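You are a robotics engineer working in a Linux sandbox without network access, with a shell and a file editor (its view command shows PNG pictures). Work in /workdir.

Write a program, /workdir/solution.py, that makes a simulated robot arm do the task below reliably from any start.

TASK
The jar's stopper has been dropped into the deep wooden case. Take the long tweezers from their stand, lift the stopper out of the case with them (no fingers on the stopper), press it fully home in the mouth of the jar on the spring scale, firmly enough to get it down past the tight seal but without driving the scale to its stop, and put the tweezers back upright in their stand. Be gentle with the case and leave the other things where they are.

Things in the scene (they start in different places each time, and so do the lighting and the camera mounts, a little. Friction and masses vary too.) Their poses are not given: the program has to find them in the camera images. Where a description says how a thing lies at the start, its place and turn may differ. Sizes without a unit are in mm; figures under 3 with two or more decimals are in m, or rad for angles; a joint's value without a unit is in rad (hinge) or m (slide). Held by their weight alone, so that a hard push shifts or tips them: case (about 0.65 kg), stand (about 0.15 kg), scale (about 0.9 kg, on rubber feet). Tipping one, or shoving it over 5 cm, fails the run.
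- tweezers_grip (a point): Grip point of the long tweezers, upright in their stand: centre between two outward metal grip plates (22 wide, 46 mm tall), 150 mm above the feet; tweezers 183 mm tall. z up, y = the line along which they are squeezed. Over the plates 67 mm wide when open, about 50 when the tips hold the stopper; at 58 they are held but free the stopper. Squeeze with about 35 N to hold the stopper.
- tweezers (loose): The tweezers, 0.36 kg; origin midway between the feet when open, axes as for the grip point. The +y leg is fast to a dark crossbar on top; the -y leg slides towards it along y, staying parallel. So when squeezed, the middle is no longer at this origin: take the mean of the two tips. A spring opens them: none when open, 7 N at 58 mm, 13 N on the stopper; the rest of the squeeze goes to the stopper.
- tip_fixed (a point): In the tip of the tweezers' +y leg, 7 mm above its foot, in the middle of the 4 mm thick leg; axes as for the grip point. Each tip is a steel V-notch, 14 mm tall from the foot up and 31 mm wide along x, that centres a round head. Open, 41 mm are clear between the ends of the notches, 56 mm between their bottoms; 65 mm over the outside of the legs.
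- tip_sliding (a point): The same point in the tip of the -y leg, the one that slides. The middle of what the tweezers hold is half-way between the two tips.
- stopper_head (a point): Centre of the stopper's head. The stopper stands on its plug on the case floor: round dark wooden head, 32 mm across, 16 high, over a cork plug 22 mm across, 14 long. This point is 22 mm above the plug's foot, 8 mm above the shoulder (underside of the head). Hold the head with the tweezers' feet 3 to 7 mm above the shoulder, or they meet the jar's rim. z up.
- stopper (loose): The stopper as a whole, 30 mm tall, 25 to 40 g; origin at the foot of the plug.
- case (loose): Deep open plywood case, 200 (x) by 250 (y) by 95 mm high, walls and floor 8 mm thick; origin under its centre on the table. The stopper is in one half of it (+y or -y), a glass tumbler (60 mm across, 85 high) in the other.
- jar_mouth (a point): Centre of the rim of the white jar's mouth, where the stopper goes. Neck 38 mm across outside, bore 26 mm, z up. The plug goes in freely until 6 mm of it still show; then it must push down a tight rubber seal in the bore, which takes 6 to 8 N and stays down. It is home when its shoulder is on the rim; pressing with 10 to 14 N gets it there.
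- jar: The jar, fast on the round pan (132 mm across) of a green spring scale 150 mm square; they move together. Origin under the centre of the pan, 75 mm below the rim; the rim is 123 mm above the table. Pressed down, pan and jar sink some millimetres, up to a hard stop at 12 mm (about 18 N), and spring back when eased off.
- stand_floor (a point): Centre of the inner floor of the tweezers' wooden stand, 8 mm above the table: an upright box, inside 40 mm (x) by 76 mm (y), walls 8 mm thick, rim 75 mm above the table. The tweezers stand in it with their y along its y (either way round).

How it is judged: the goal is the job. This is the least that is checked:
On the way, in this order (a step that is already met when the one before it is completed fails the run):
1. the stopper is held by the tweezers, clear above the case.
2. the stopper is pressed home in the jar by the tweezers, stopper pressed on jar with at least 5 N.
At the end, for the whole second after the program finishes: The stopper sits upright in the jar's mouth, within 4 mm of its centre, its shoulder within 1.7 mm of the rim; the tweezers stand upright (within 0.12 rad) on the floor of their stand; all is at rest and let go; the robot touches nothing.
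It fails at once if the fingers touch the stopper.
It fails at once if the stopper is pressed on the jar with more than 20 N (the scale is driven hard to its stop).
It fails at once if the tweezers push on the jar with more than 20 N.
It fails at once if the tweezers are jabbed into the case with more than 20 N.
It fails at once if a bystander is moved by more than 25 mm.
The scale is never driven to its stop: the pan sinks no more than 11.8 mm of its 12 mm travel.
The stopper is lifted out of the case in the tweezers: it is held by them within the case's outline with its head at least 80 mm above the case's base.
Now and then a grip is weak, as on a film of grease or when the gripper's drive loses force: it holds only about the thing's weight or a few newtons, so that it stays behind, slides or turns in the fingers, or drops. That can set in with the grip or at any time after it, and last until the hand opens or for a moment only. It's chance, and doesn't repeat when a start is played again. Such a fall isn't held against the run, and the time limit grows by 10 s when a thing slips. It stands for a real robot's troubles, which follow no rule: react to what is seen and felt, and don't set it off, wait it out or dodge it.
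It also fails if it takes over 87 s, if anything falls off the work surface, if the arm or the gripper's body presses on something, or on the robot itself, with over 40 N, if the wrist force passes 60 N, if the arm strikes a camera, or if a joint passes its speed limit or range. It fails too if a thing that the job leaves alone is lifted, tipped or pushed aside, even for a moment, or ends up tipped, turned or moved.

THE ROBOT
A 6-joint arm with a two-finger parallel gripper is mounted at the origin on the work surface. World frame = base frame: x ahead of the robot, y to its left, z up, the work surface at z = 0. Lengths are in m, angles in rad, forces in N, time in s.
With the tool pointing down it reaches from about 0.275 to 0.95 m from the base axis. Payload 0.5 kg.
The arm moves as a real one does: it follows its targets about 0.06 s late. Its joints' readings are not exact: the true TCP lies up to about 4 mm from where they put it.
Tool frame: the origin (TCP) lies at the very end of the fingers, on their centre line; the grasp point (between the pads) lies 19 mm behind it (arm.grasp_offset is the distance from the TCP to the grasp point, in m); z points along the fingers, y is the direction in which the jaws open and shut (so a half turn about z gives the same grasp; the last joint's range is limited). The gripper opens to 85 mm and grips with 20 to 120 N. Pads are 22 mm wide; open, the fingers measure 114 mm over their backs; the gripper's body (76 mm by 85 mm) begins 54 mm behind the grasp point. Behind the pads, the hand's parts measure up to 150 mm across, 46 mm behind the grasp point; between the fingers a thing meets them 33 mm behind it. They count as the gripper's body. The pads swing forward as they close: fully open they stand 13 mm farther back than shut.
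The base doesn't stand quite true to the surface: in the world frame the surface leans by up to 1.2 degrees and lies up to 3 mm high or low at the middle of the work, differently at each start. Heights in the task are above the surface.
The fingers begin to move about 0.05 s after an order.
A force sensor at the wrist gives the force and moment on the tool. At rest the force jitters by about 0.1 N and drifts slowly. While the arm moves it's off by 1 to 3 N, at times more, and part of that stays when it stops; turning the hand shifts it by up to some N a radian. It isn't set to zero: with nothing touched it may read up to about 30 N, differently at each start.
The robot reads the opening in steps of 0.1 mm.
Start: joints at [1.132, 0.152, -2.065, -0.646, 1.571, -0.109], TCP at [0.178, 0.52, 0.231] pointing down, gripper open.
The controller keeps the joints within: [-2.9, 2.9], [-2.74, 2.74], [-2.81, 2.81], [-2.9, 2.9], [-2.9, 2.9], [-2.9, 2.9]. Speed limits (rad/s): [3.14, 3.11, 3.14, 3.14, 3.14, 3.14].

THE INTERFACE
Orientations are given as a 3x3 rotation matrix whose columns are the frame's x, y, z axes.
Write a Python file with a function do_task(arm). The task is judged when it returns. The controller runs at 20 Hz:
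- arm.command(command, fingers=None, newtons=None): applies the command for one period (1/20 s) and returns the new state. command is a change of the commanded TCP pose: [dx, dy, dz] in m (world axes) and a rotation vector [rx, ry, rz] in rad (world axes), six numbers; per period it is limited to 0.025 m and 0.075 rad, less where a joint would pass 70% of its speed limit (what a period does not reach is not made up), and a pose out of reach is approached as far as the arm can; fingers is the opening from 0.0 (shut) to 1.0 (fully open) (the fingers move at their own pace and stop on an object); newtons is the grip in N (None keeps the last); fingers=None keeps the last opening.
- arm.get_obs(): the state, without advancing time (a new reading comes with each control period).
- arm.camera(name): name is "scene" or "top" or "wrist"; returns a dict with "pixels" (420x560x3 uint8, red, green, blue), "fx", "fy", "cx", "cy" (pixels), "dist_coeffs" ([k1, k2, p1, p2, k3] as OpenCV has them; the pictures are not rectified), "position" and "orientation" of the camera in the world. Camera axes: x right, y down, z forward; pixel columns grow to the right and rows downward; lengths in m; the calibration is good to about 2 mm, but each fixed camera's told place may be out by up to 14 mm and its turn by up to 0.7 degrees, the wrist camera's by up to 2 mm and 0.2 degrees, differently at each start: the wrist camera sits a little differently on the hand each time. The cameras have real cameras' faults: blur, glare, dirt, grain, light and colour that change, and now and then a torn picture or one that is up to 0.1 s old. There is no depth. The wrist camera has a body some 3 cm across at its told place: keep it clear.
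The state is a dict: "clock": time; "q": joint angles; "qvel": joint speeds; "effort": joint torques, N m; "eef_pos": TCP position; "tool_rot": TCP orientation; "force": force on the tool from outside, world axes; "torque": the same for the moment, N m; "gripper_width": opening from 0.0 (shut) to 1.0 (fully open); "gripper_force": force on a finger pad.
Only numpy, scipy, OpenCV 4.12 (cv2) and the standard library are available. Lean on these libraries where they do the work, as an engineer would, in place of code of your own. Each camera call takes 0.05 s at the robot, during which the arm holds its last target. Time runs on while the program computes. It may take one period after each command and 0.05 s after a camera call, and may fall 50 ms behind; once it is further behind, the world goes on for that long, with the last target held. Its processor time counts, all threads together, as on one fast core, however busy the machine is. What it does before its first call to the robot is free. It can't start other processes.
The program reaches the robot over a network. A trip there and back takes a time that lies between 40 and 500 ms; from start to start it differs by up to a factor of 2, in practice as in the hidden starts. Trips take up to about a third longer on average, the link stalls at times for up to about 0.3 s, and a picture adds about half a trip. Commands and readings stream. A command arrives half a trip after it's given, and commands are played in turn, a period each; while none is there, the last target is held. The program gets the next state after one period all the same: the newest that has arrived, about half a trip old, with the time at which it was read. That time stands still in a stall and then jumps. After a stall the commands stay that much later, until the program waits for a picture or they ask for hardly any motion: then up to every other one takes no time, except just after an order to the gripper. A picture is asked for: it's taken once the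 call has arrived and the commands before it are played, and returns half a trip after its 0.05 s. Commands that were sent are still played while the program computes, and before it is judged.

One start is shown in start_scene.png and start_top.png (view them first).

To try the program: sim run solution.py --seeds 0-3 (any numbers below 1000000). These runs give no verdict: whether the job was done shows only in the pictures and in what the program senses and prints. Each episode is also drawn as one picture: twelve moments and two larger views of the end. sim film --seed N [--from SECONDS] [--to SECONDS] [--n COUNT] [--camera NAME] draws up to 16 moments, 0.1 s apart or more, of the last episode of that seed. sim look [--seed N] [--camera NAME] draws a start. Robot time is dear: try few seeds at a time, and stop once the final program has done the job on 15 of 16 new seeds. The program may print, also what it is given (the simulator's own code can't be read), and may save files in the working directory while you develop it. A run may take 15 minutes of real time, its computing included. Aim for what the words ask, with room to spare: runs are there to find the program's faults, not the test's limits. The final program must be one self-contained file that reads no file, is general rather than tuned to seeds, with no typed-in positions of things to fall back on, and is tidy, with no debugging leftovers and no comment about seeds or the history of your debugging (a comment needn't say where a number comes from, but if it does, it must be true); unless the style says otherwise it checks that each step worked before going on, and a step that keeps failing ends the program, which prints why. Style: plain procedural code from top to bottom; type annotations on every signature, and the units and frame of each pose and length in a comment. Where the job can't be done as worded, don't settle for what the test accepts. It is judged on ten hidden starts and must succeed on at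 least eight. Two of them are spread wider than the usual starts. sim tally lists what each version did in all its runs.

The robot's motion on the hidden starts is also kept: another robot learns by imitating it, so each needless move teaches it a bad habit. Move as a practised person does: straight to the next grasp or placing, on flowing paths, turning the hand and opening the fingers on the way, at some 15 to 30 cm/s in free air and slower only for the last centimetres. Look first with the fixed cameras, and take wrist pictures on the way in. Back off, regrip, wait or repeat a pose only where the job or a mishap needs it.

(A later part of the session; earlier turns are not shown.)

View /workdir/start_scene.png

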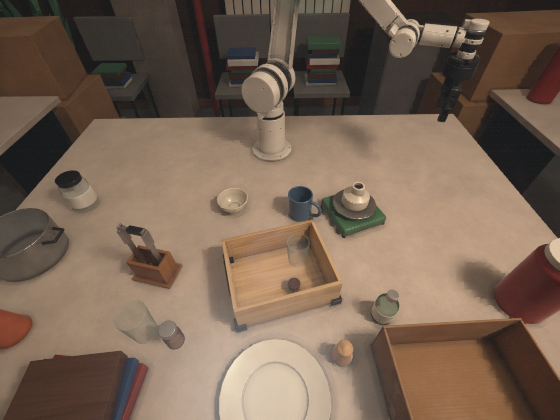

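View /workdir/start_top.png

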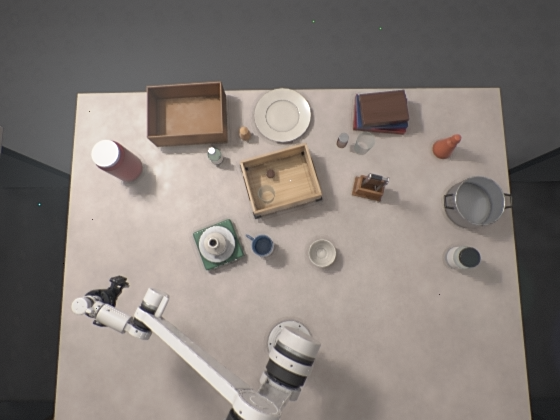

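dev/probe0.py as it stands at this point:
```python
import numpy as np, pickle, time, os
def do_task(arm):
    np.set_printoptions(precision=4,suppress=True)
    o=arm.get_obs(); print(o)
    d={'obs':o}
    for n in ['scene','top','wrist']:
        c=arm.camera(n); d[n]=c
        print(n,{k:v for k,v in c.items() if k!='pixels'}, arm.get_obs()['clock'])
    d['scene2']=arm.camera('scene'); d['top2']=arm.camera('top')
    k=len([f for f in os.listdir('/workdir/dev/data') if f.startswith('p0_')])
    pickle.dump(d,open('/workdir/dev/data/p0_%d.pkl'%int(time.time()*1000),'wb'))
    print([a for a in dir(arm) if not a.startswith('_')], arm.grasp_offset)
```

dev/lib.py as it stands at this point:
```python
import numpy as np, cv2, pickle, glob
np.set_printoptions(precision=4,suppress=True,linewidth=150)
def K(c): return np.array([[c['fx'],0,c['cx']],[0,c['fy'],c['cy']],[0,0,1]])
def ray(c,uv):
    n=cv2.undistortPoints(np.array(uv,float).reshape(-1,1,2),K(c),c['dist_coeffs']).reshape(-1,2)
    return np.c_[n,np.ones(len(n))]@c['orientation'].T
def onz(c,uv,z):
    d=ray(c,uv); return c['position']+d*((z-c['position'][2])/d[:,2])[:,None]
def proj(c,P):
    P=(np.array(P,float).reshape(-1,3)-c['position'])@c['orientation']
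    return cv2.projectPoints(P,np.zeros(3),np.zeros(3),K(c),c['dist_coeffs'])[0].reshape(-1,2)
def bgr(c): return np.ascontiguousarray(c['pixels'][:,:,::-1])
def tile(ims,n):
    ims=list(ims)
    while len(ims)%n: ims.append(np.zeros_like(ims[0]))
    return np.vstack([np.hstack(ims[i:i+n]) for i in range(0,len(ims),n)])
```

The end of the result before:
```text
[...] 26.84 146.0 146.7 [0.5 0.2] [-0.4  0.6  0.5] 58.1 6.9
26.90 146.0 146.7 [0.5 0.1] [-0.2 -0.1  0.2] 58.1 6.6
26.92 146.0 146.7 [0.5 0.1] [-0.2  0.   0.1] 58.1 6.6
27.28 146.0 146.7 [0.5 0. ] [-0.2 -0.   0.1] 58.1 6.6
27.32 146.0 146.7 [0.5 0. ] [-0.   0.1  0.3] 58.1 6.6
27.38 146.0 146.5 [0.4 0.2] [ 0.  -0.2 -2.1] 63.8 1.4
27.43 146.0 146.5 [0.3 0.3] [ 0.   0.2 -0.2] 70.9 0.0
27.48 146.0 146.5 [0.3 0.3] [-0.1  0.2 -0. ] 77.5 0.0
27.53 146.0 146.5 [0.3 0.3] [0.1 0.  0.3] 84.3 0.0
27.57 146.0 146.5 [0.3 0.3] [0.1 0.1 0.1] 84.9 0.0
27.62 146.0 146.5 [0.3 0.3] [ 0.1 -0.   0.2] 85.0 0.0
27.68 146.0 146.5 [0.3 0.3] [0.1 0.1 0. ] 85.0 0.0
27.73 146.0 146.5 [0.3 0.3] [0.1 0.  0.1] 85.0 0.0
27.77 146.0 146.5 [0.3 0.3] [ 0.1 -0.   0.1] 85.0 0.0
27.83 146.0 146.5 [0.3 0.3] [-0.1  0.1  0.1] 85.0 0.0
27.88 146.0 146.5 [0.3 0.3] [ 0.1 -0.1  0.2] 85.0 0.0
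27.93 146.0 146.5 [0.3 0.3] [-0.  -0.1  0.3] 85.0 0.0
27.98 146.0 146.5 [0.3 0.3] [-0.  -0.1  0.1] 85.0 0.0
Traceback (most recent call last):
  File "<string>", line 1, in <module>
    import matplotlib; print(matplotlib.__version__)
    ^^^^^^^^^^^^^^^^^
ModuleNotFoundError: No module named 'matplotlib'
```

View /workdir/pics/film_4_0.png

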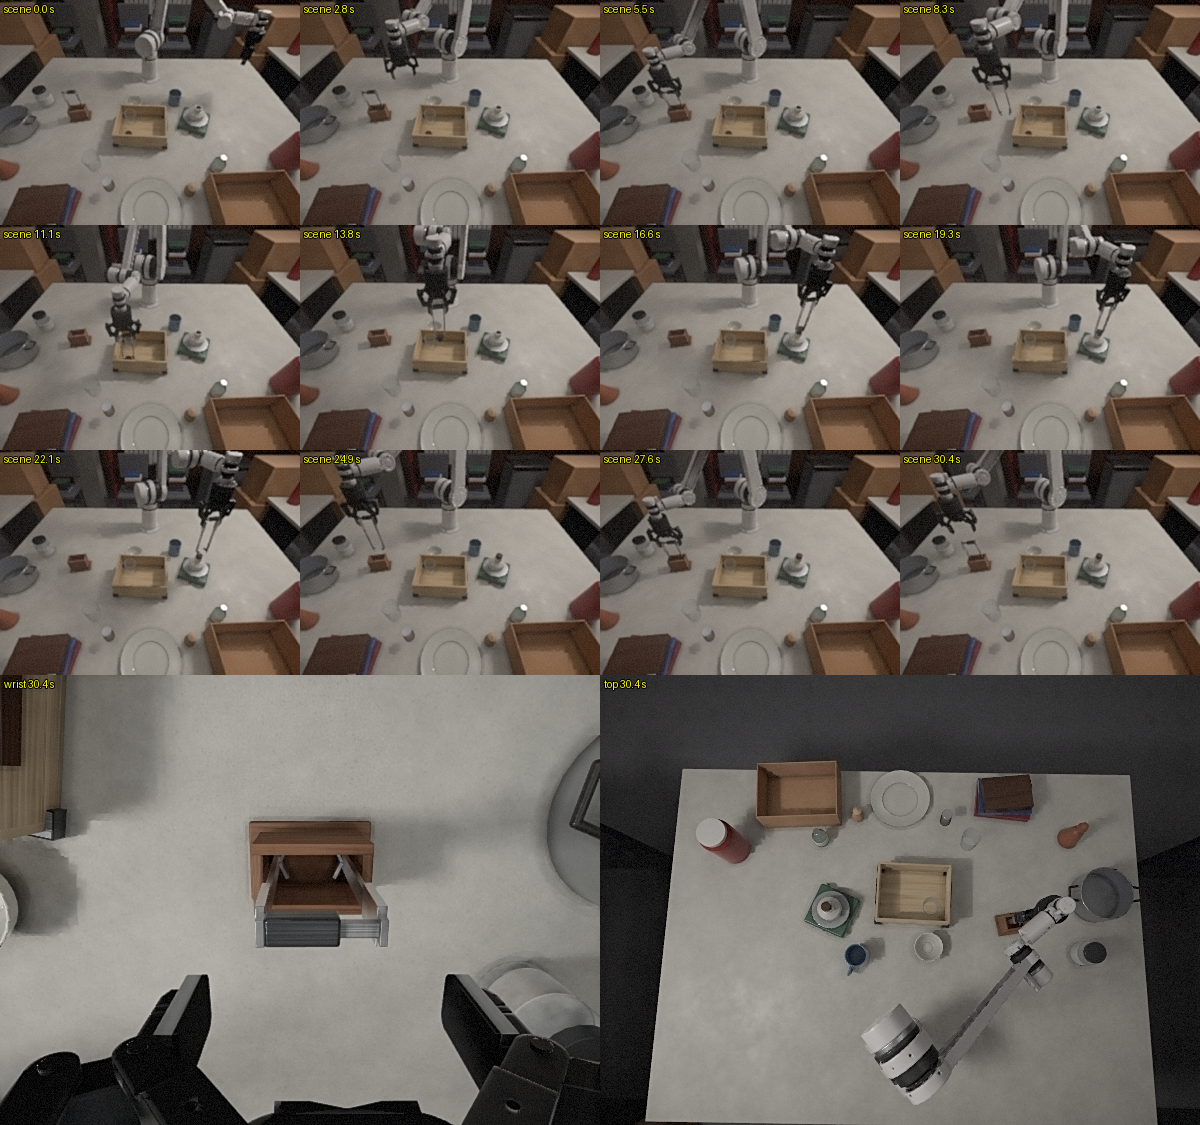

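```bash
cd /workdir; cat > dev/probe0.py <<'E'
import pickle, time
def do_task(arm):
    d={n:arm.camera(n) for n in ['top','scene']}
    pickle.dump(d,open('/workdir/dev/data/p0_%d.pkl'%int(time.time()*1000),'wb'))
    print(arm.get_obs()['clock'])
E
sim run dev/probe0.py --seeds 3-14 | grep -A3 seed | grep -v peaks | grep -v printed | paste - - ; cd dev; python3 -c "
from lib import *
p,l=pickle.load(open('data/p1.pkl','rb'))
D={t:c for t,c,o in p}
def rect(c,o,z,h=.1,s=.00025):
    g=np.arange(h,-h,-s);X,Y=np.meshgrid(g,g,indexing='ij');uv=proj(c,np.c_[X.ravel()+o[0],Y.ravel()+o[1],np.full(X.size,z)]).astype('f4').reshape(*X.shape,2)
    return cv2.remap(bgr(c),uv,None,cv2.INTER_CUBIC)
a=rect(D['jar2'],(.435,.252),.048);b=rect(D['jar'],(.435,.252),.048)
for im in (a,b): cv2.circle(im,(400,400),264,(0,0,255))
p2,l=pickle.load(open('data/p2.pkl','rb'));E={t:c for t,c,o in p2}
z=lambda c:cv2.resize(bgr(c)[160:380,190:410],(800,800),interpolation=cv2.INTER_CUBIC)
cv2.imwrite('../m.png',tile([a,b,z(E['up']),z(E['case'])],2))
"
```

View /workdir/m.png

```text
seed 3: ran (1.54 s)	    0.2167
seed 4: ran (1.52 s)	    0.2083
seed 5: ran (1.52 s)	    0.2083
seed 6: ran (1.58 s)	    0.2583
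seed 7: ran (1.52 s)	    0.2083
seed 8: ran (1.62 s)	    0.2833
seed 9: ran (1.55 s)	    0.225
seed 10: ran (1.59 s)	    0.2667
seed 11: ran (1.58 s)	    0.2583
seed 12: ran (1.58 s)	    0.2583
seed 13: ran (1.61 s)	    0.275
seed 14: ran (1.56 s)	    0.2333
```

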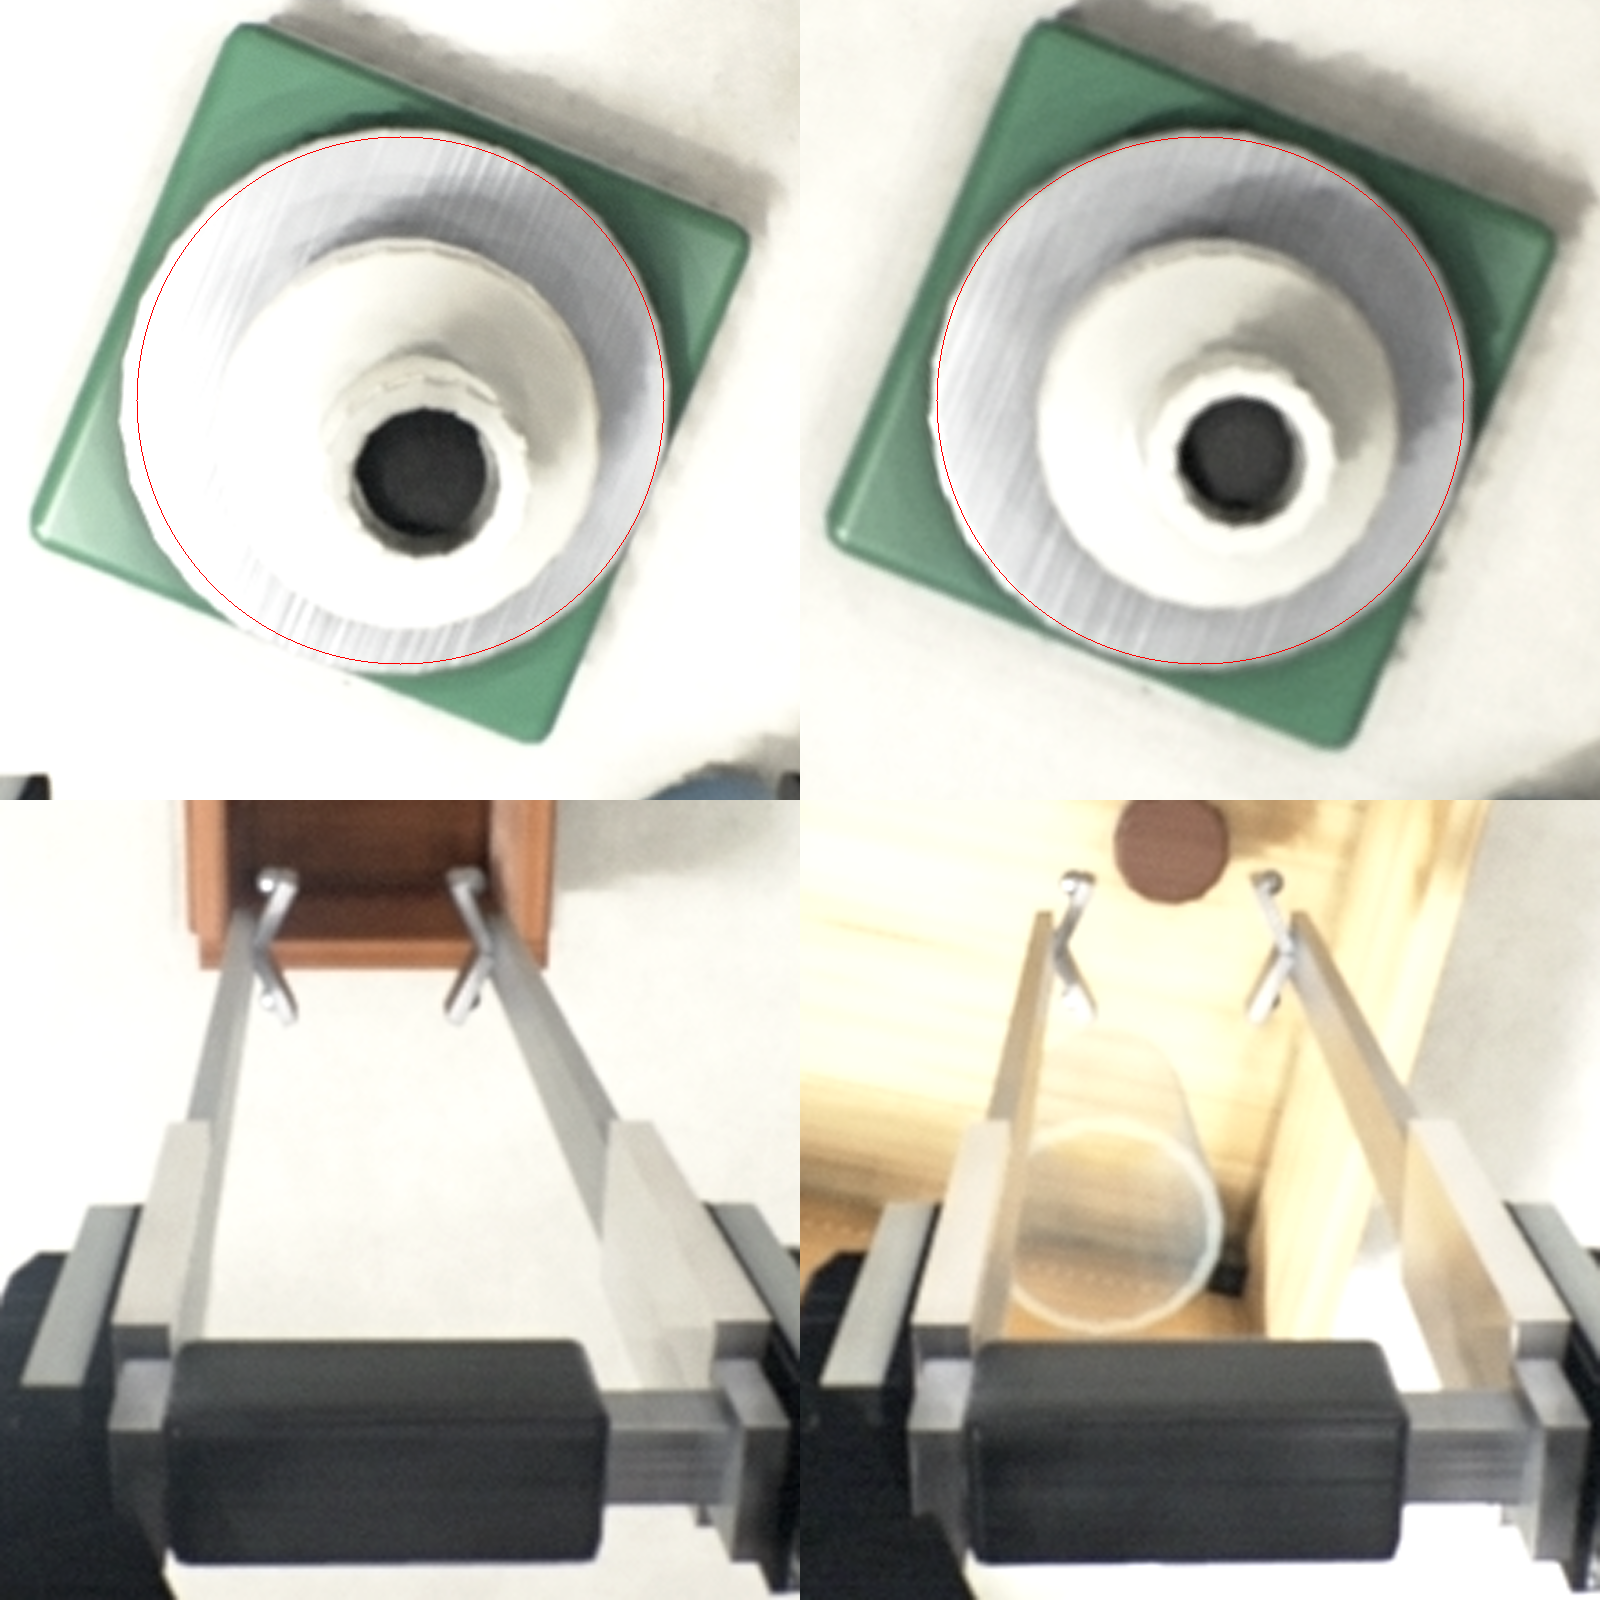

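```bash
cd /workdir/dev; cat > vis.py <<'E'
from __future__ import annotations
from dataclasses import dataclass
from typing import Any, Callable
import cv2
import numpy as np
from scipy.optimize import least_squares
from scipy.spatial.transform import Rotation
Array = np.ndarray
UP = np.array([0.0, 0.0, 1.0])

def pose(position, turn=(0,0,0)):
    out = np.eye(4)
    out[:3, :3] = cv2.Rodrigues(np.array(turn, float))[0]
    out[:3, 3] = position
    return out

def carry(frame, points):
    return points @ frame[:3, :3].T + frame[:3, 3]

@dataclass
class View:
    image: Array
    tint: Array
    matrix: Array
    eye: Array

def make_view(shot):
    lens = np.array([[shot["fx"], 0, shot["cx"]], [0, shot["fy"], shot["cy"]], [0, 0, 1]])
    pixels = cv2.undistort(np.ascontiguousarray(shot["pixels"]), lens, np.asarray(shot["dist_coeffs"]))
    image = np.log(cv2.GaussianBlur(pixels.astype(np.float32), (0, 0), 0.7) + 30)
    small = cv2.medianBlur(cv2.resize(pixels, None, fx=0.25, fy=0.25, interpolation=cv2.INTER_AREA), 41)
    rel = image - cv2.resize(np.log(small.astype(np.float32) + 30), pixels.shape[1::-1])
    warm = np.clip((rel[..., 0] - rel[..., 2]) / 0.35, 0, 1)
    green = np.clip((rel[..., 1] - rel[..., 0]) / 0.2, 0, 1)
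    tint = cv2.merge([warm, green, rel[..., 1]])
    turn, eye = np.asarray(shot["orientation"]), np.asarray(shot["position"])
    return View(image, tint, lens @ np.c_[turn.T, -turn.T @ eye], eye)

def project(view, points):
    p = points @ view.matrix[:, :3].T + view.matrix[:, 3]
    return p[:, :2] / p[:, 2:]

# marks: rows x y z | normal angle | w_edge w_warm w_green w_light
def ring(r, z, n, edge=0., warm=0., green=0., light=0.):
    a = np.arange(n) * 2 * np.pi / n
    return np.c_[r * np.cos(a), r * np.sin(a), np.full(n, z), a, np.tile([edge, warm, green, light], (n, 1)) / n]

def oblong(hx, hy, z, n, edge=0., warm=0., green=0., light=0., y0=0.):
    rows = []
    nx = max(1, round(n / 2 * hx / (hx + hy))); ny = max(1, n // 2 - nx)
    for s in (-1, 1):
        rows += [(hx * (2 * i + 1 - nx) / nx, y0 + s * hy, z, np.pi / 2) for i in range(nx)]
        rows += [(s * hx, y0 + hy * (2 * i + 1 - ny) / ny, z, 0) for i in range(ny)]
    return np.c_[np.array(rows), np.tile([edge, warm, green, light], (len(rows), 1)) / len(rows)]

def sweep(view, marks, low, high, cell, yaws):
    pad = int(np.hypot(marks[:, 0], marks[:, 1]).max() / cell) + 2
    nx, ny = np.round((np.asarray(high) - low) / cell).astype(int) + 1
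    planes = {}
    for z in np.unique(marks[:, 2]):
        warp = view.matrix @ np.array([[0, cell, low[0] - pad * cell], [cell, 0, low[1] - pad * cell], [0, 0, z], [0, 0, 1]])
        flat, tint = (cv2.warpPerspective(im, warp, (ny + 2 * pad, nx + 2 * pad), flags=cv2.INTER_LINEAR | cv2.WARP_INVERSE_MAP, borderMode=cv2.BORDER_REPLICATE) for im in (view.image, view.tint))
        gx, gy = cv2.Sobel(flat, -1, 0, 1, scale=1/8), cv2.Sobel(flat, -1, 1, 0, scale=1/8)
        xx, yy, xy = (cv2.GaussianBlur(cv2.transform(g, np.ones((1, 3))), (0, 0), 0.6) for g in (gx * gx, gy * gy, gx * gy))
        norm = xx + yy + 0.004
        planes[z] = [(xx - yy) / norm, 2 * xy / norm, *cv2.split(tint)]
    scores = np.zeros((len(yaws), nx, ny), np.float32)
    for score, yaw in zip(scores, yaws):
        cells = np.round(carry(pose((0, 0, 0), yaw * UP), marks[:, :3])[:, :2] / cell).astype(int) + pad
        angle = 2 * (marks[:, 3] + yaw)
        weights = np.c_[marks[:, 4] * np.cos(angle), marks[:, 4] * np.sin(angle), marks[:, 5:]]
        for k, c in zip(*np.nonzero(np.abs(weights) > 1e-4)):
            i, j = cells[k]
            cv2.scaleAdd(planes[marks[k, 2]][c][i:i + nx, j:j + ny], weights[k, c], score, score)
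    return scores

CASE = np.vstack([oblong(.1,.125,.095,36,edge=.5),oblong(.092,.117,.095,28,edge=.2), oblong(.085,.11,.095,12,warm=.2),oblong(.045,.06,.095,8,warm=.2), oblong(.125,.15,.095,12,warm=-.15)])
STAND = np.vstack([oblong(.028,.046,.075,16,edge=.3),oblong(.02,.038,.075,12,edge=.2),oblong(.036,.056,.004,16,edge=.3),
   oblong(.024,.042,.075,12,warm=.3),oblong(.03,.05,.004,12,warm=.2),oblong(.06,.08,.04,12,warm=-.3),oblong(.007,.03,.191,10,edge=.2),oblong(.003,.02,.191,6,light=-.15),oblong(.01,.025,.075,6,light=-.1)])
SCALE = np.vstack([ring(.066,.055,24,edge=.5),oblong(.075,.075,.03,24,edge=.4),ring(.013,.123,8,edge=.25),ring(.005,.123,3,light=-.15),ring(.024,.123,6,light=.15),
   ring(.087,.03,4,green=.3)+[0,0,0,0,0,0,0,0]])
SCALE[-4:,:2]=carry(pose((0,0,0),np.pi/4*UP),SCALE[-4:,:3])[:,:2]
STOPPER = np.vstack([ring(.016,.036,16,edge=.6),ring(.008,.036,6,light=-.8),ring(.025,.036,12,light=.8)])
E
cat > t2.py <<'E'
from lib import *
from vis import *
import time
low=np.array([.2,-.6]);high=np.array([.76,.6]);cell=.004
fs=sorted(glob.glob('data/p0_*'));ims=[]
for f in fs:
    d=pickle.load(open(f,'rb'));t0=time.process_time()
    V=[make_view(d[n]) for n in('top','scene')];out='';im=[bgr(d['top']),bgr(d['scene'])]
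    for nm,M,yaws in(('case',CASE,np.arange(0,np.pi,np.pi/36)),('stand',STAND,np.arange(0,np.pi,np.pi/18)),('scale',SCALE,np.arange(0,np.pi/2,np.pi/18))):
        S=[sweep(v,M,low,high,cell,yaws) for v in V]
        out+=' | '+nm
        for s,v,I in zip(S,V,im):
            m=s.max(0);i,j=np.unravel_index(m.argmax(),m.shape);y=yaws[s[:,i,j].argmax()];b=m[i,j];m=m.copy();m[max(i-12,0):i+12,max(j-12,0):j+12]=0
            p=low+cell*np.array([i,j]);out+=' (%.3f %.3f %3d) %.2f/%.2f'%(*p,np.degrees(y),b,m.max())
            for u in project(v,carry(pose((*p,0),y*UP),M[M[:,4]>0,:3])): I[int(u[1]+.5),int(u[0]+.5)]=(255,0,0)
    print(out,'%.2f'%(time.process_time()-t0))
E
python3 t2.py
```

```text
 | case (0.496 -0.036   0) 0.66/0.48 (0.484 -0.036   0) 0.82/0.56 | stand (0.400 -0.384  10) 1.06/0.60 (0.392 -0.388  10) 1.23/0.77 | scale (0.444 0.256  70) 1.08/0.47 (0.420 0.260  70) 1.12/0.37 0.41
 | case (0.508 -0.064   5) 0.80/0.53 (0.532 -0.080   5) 0.82/0.58 | stand (0.400 -0.312   0) 1.04/0.73 (0.428 -0.332   0) 1.12/0.83 | scale (0.496 0.412   0) 1.26/0.44 (0.520 0.388   0) 0.97/0.39 0.38
 | case (0.552 0.120 175) 0.75/0.40 (0.548 0.116 175) 0.89/0.57 | stand (0.468 -0.364 160) 1.05/0.69 (0.468 -0.376 169) 1.14/0.67 | scale (0.476 0.424   0) 1.35/0.40 (0.464 0.428   0) 1.10/0.42 0.36
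 | case (0.504 0.064 165) 0.81/0.46 (0.516 0.068 165) 0.74/0.54 | stand (0.464 0.324   0) 1.08/0.72 (0.464 0.324 169) 1.10/0.64 | scale (0.500 -0.276  20) 1.37/0.34 (0.504 -0.272  20) 1.16/0.40 0.36
 | case (0.468 -0.112   5) 0.88/0.52 (0.480 -0.096   5) 0.85/0.66 | stand (0.604 -0.340 160) 1.04/0.87 (0.612 -0.328 169) 1.20/0.80 | scale (0.488 0.324   0) 1.14/0.42 (0.496 0.332   0) 1.02/0.47 0.36
 | case (0.524 0.076  10) 0.79/0.57 (0.528 0.076  10) 0.88/0.58 | stand (0.352 0.284 160) 1.01/0.80 (0.348 0.284 160) 1.20/0.72 | scale (0.464 -0.288  80) 1.31/0.51 (0.476 -0.296  80) 1.13/0.50 0.37
 | case (0.464 0.060  10) 0.82/0.49 (0.480 0.060  10) 0.85/0.61 | stand (0.480 0.280 169) 0.97/0.80 (0.496 0.284 169) 1.27/0.76 | scale (0.324 -0.284  80) 1.27/0.37 (0.344 -0.276  80) 0.89/0.46 0.36
 | case (0.488 0.104 175) 0.91/0.46 (0.480 0.112 175) 0.84/0.65 | stand (0.616 -0.308  20) 0.98/0.83 (0.608 -0.296  20) 1.19/0.65 | scale (0.480 0.400  80) 1.34/0.43 (0.468 0.412  80) 1.07/0.51 0.36
 | case (0.584 0.036   0) 0.78/0.46 (0.592 0.040   0) 0.85/0.54 | stand (0.444 -0.332  10) 1.02/0.66 (0.456 -0.324  20) 1.23/0.66 | scale (0.364 0.376  80) 1.34/0.55 (0.364 0.384  80) 0.96/0.39 0.37
 | case (0.484 -0.088  10) 0.70/0.40 (0.472 -0.088  10) 0.87/0.65 | stand (0.392 0.340  20) 0.93/0.74 (0.372 0.336  20) 1.23/0.78 | scale (0.464 -0.364  70) 1.37/0.37 (0.452 -0.364  70) 1.18/0.47 0.36
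 | case (0.488 -0.096 140) 0.67/0.41 (0.504 -0.108 140) 0.86/0.43 | stand (0.472 0.360 160) 0.95/0.61 (0.488 0.348 160) 1.28/0.68 | scale (0.400 -0.424   0) 1.19/0.45 (0.412 -0.440   0) 1.03/0.46 0.36
 | case (0.596 0.080 169) 0.90/0.49 (0.608 0.064 169) 0.76/0.48 | stand (0.404 -0.300 150) 1.00/0.68 (0.420 -0.312 160) 1.06/0.62 | scale (0.404 0.412   0) 1.36/0.59 (0.420 0.392   0) 1.04/0.45 0.35
 | case (0.596 -0.084 160) 0.77/0.54 (0.576 -0.088 160) 0.82/0.51 | stand (0.520 -0.316 160) 0.86/0.79 (0.500 -0.324 160) 1.14/0.77 | scale (0.412 0.460  10) 1.17/0.32 (0.392 0.444  20) 1.07/0.58 0.36
 | case (0.544 -0.004  14) 0.77/0.51 (0.544 -0.012  14) 0.82/0.66 | stand (0.520 0.260  10) 0.95/0.71 (0.520 0.256  10) 1.31/0.87 | scale (0.564 -0.376  70) 1.26/0.47 (0.560 -0.380  70) 1.16/0.47 0.36
```

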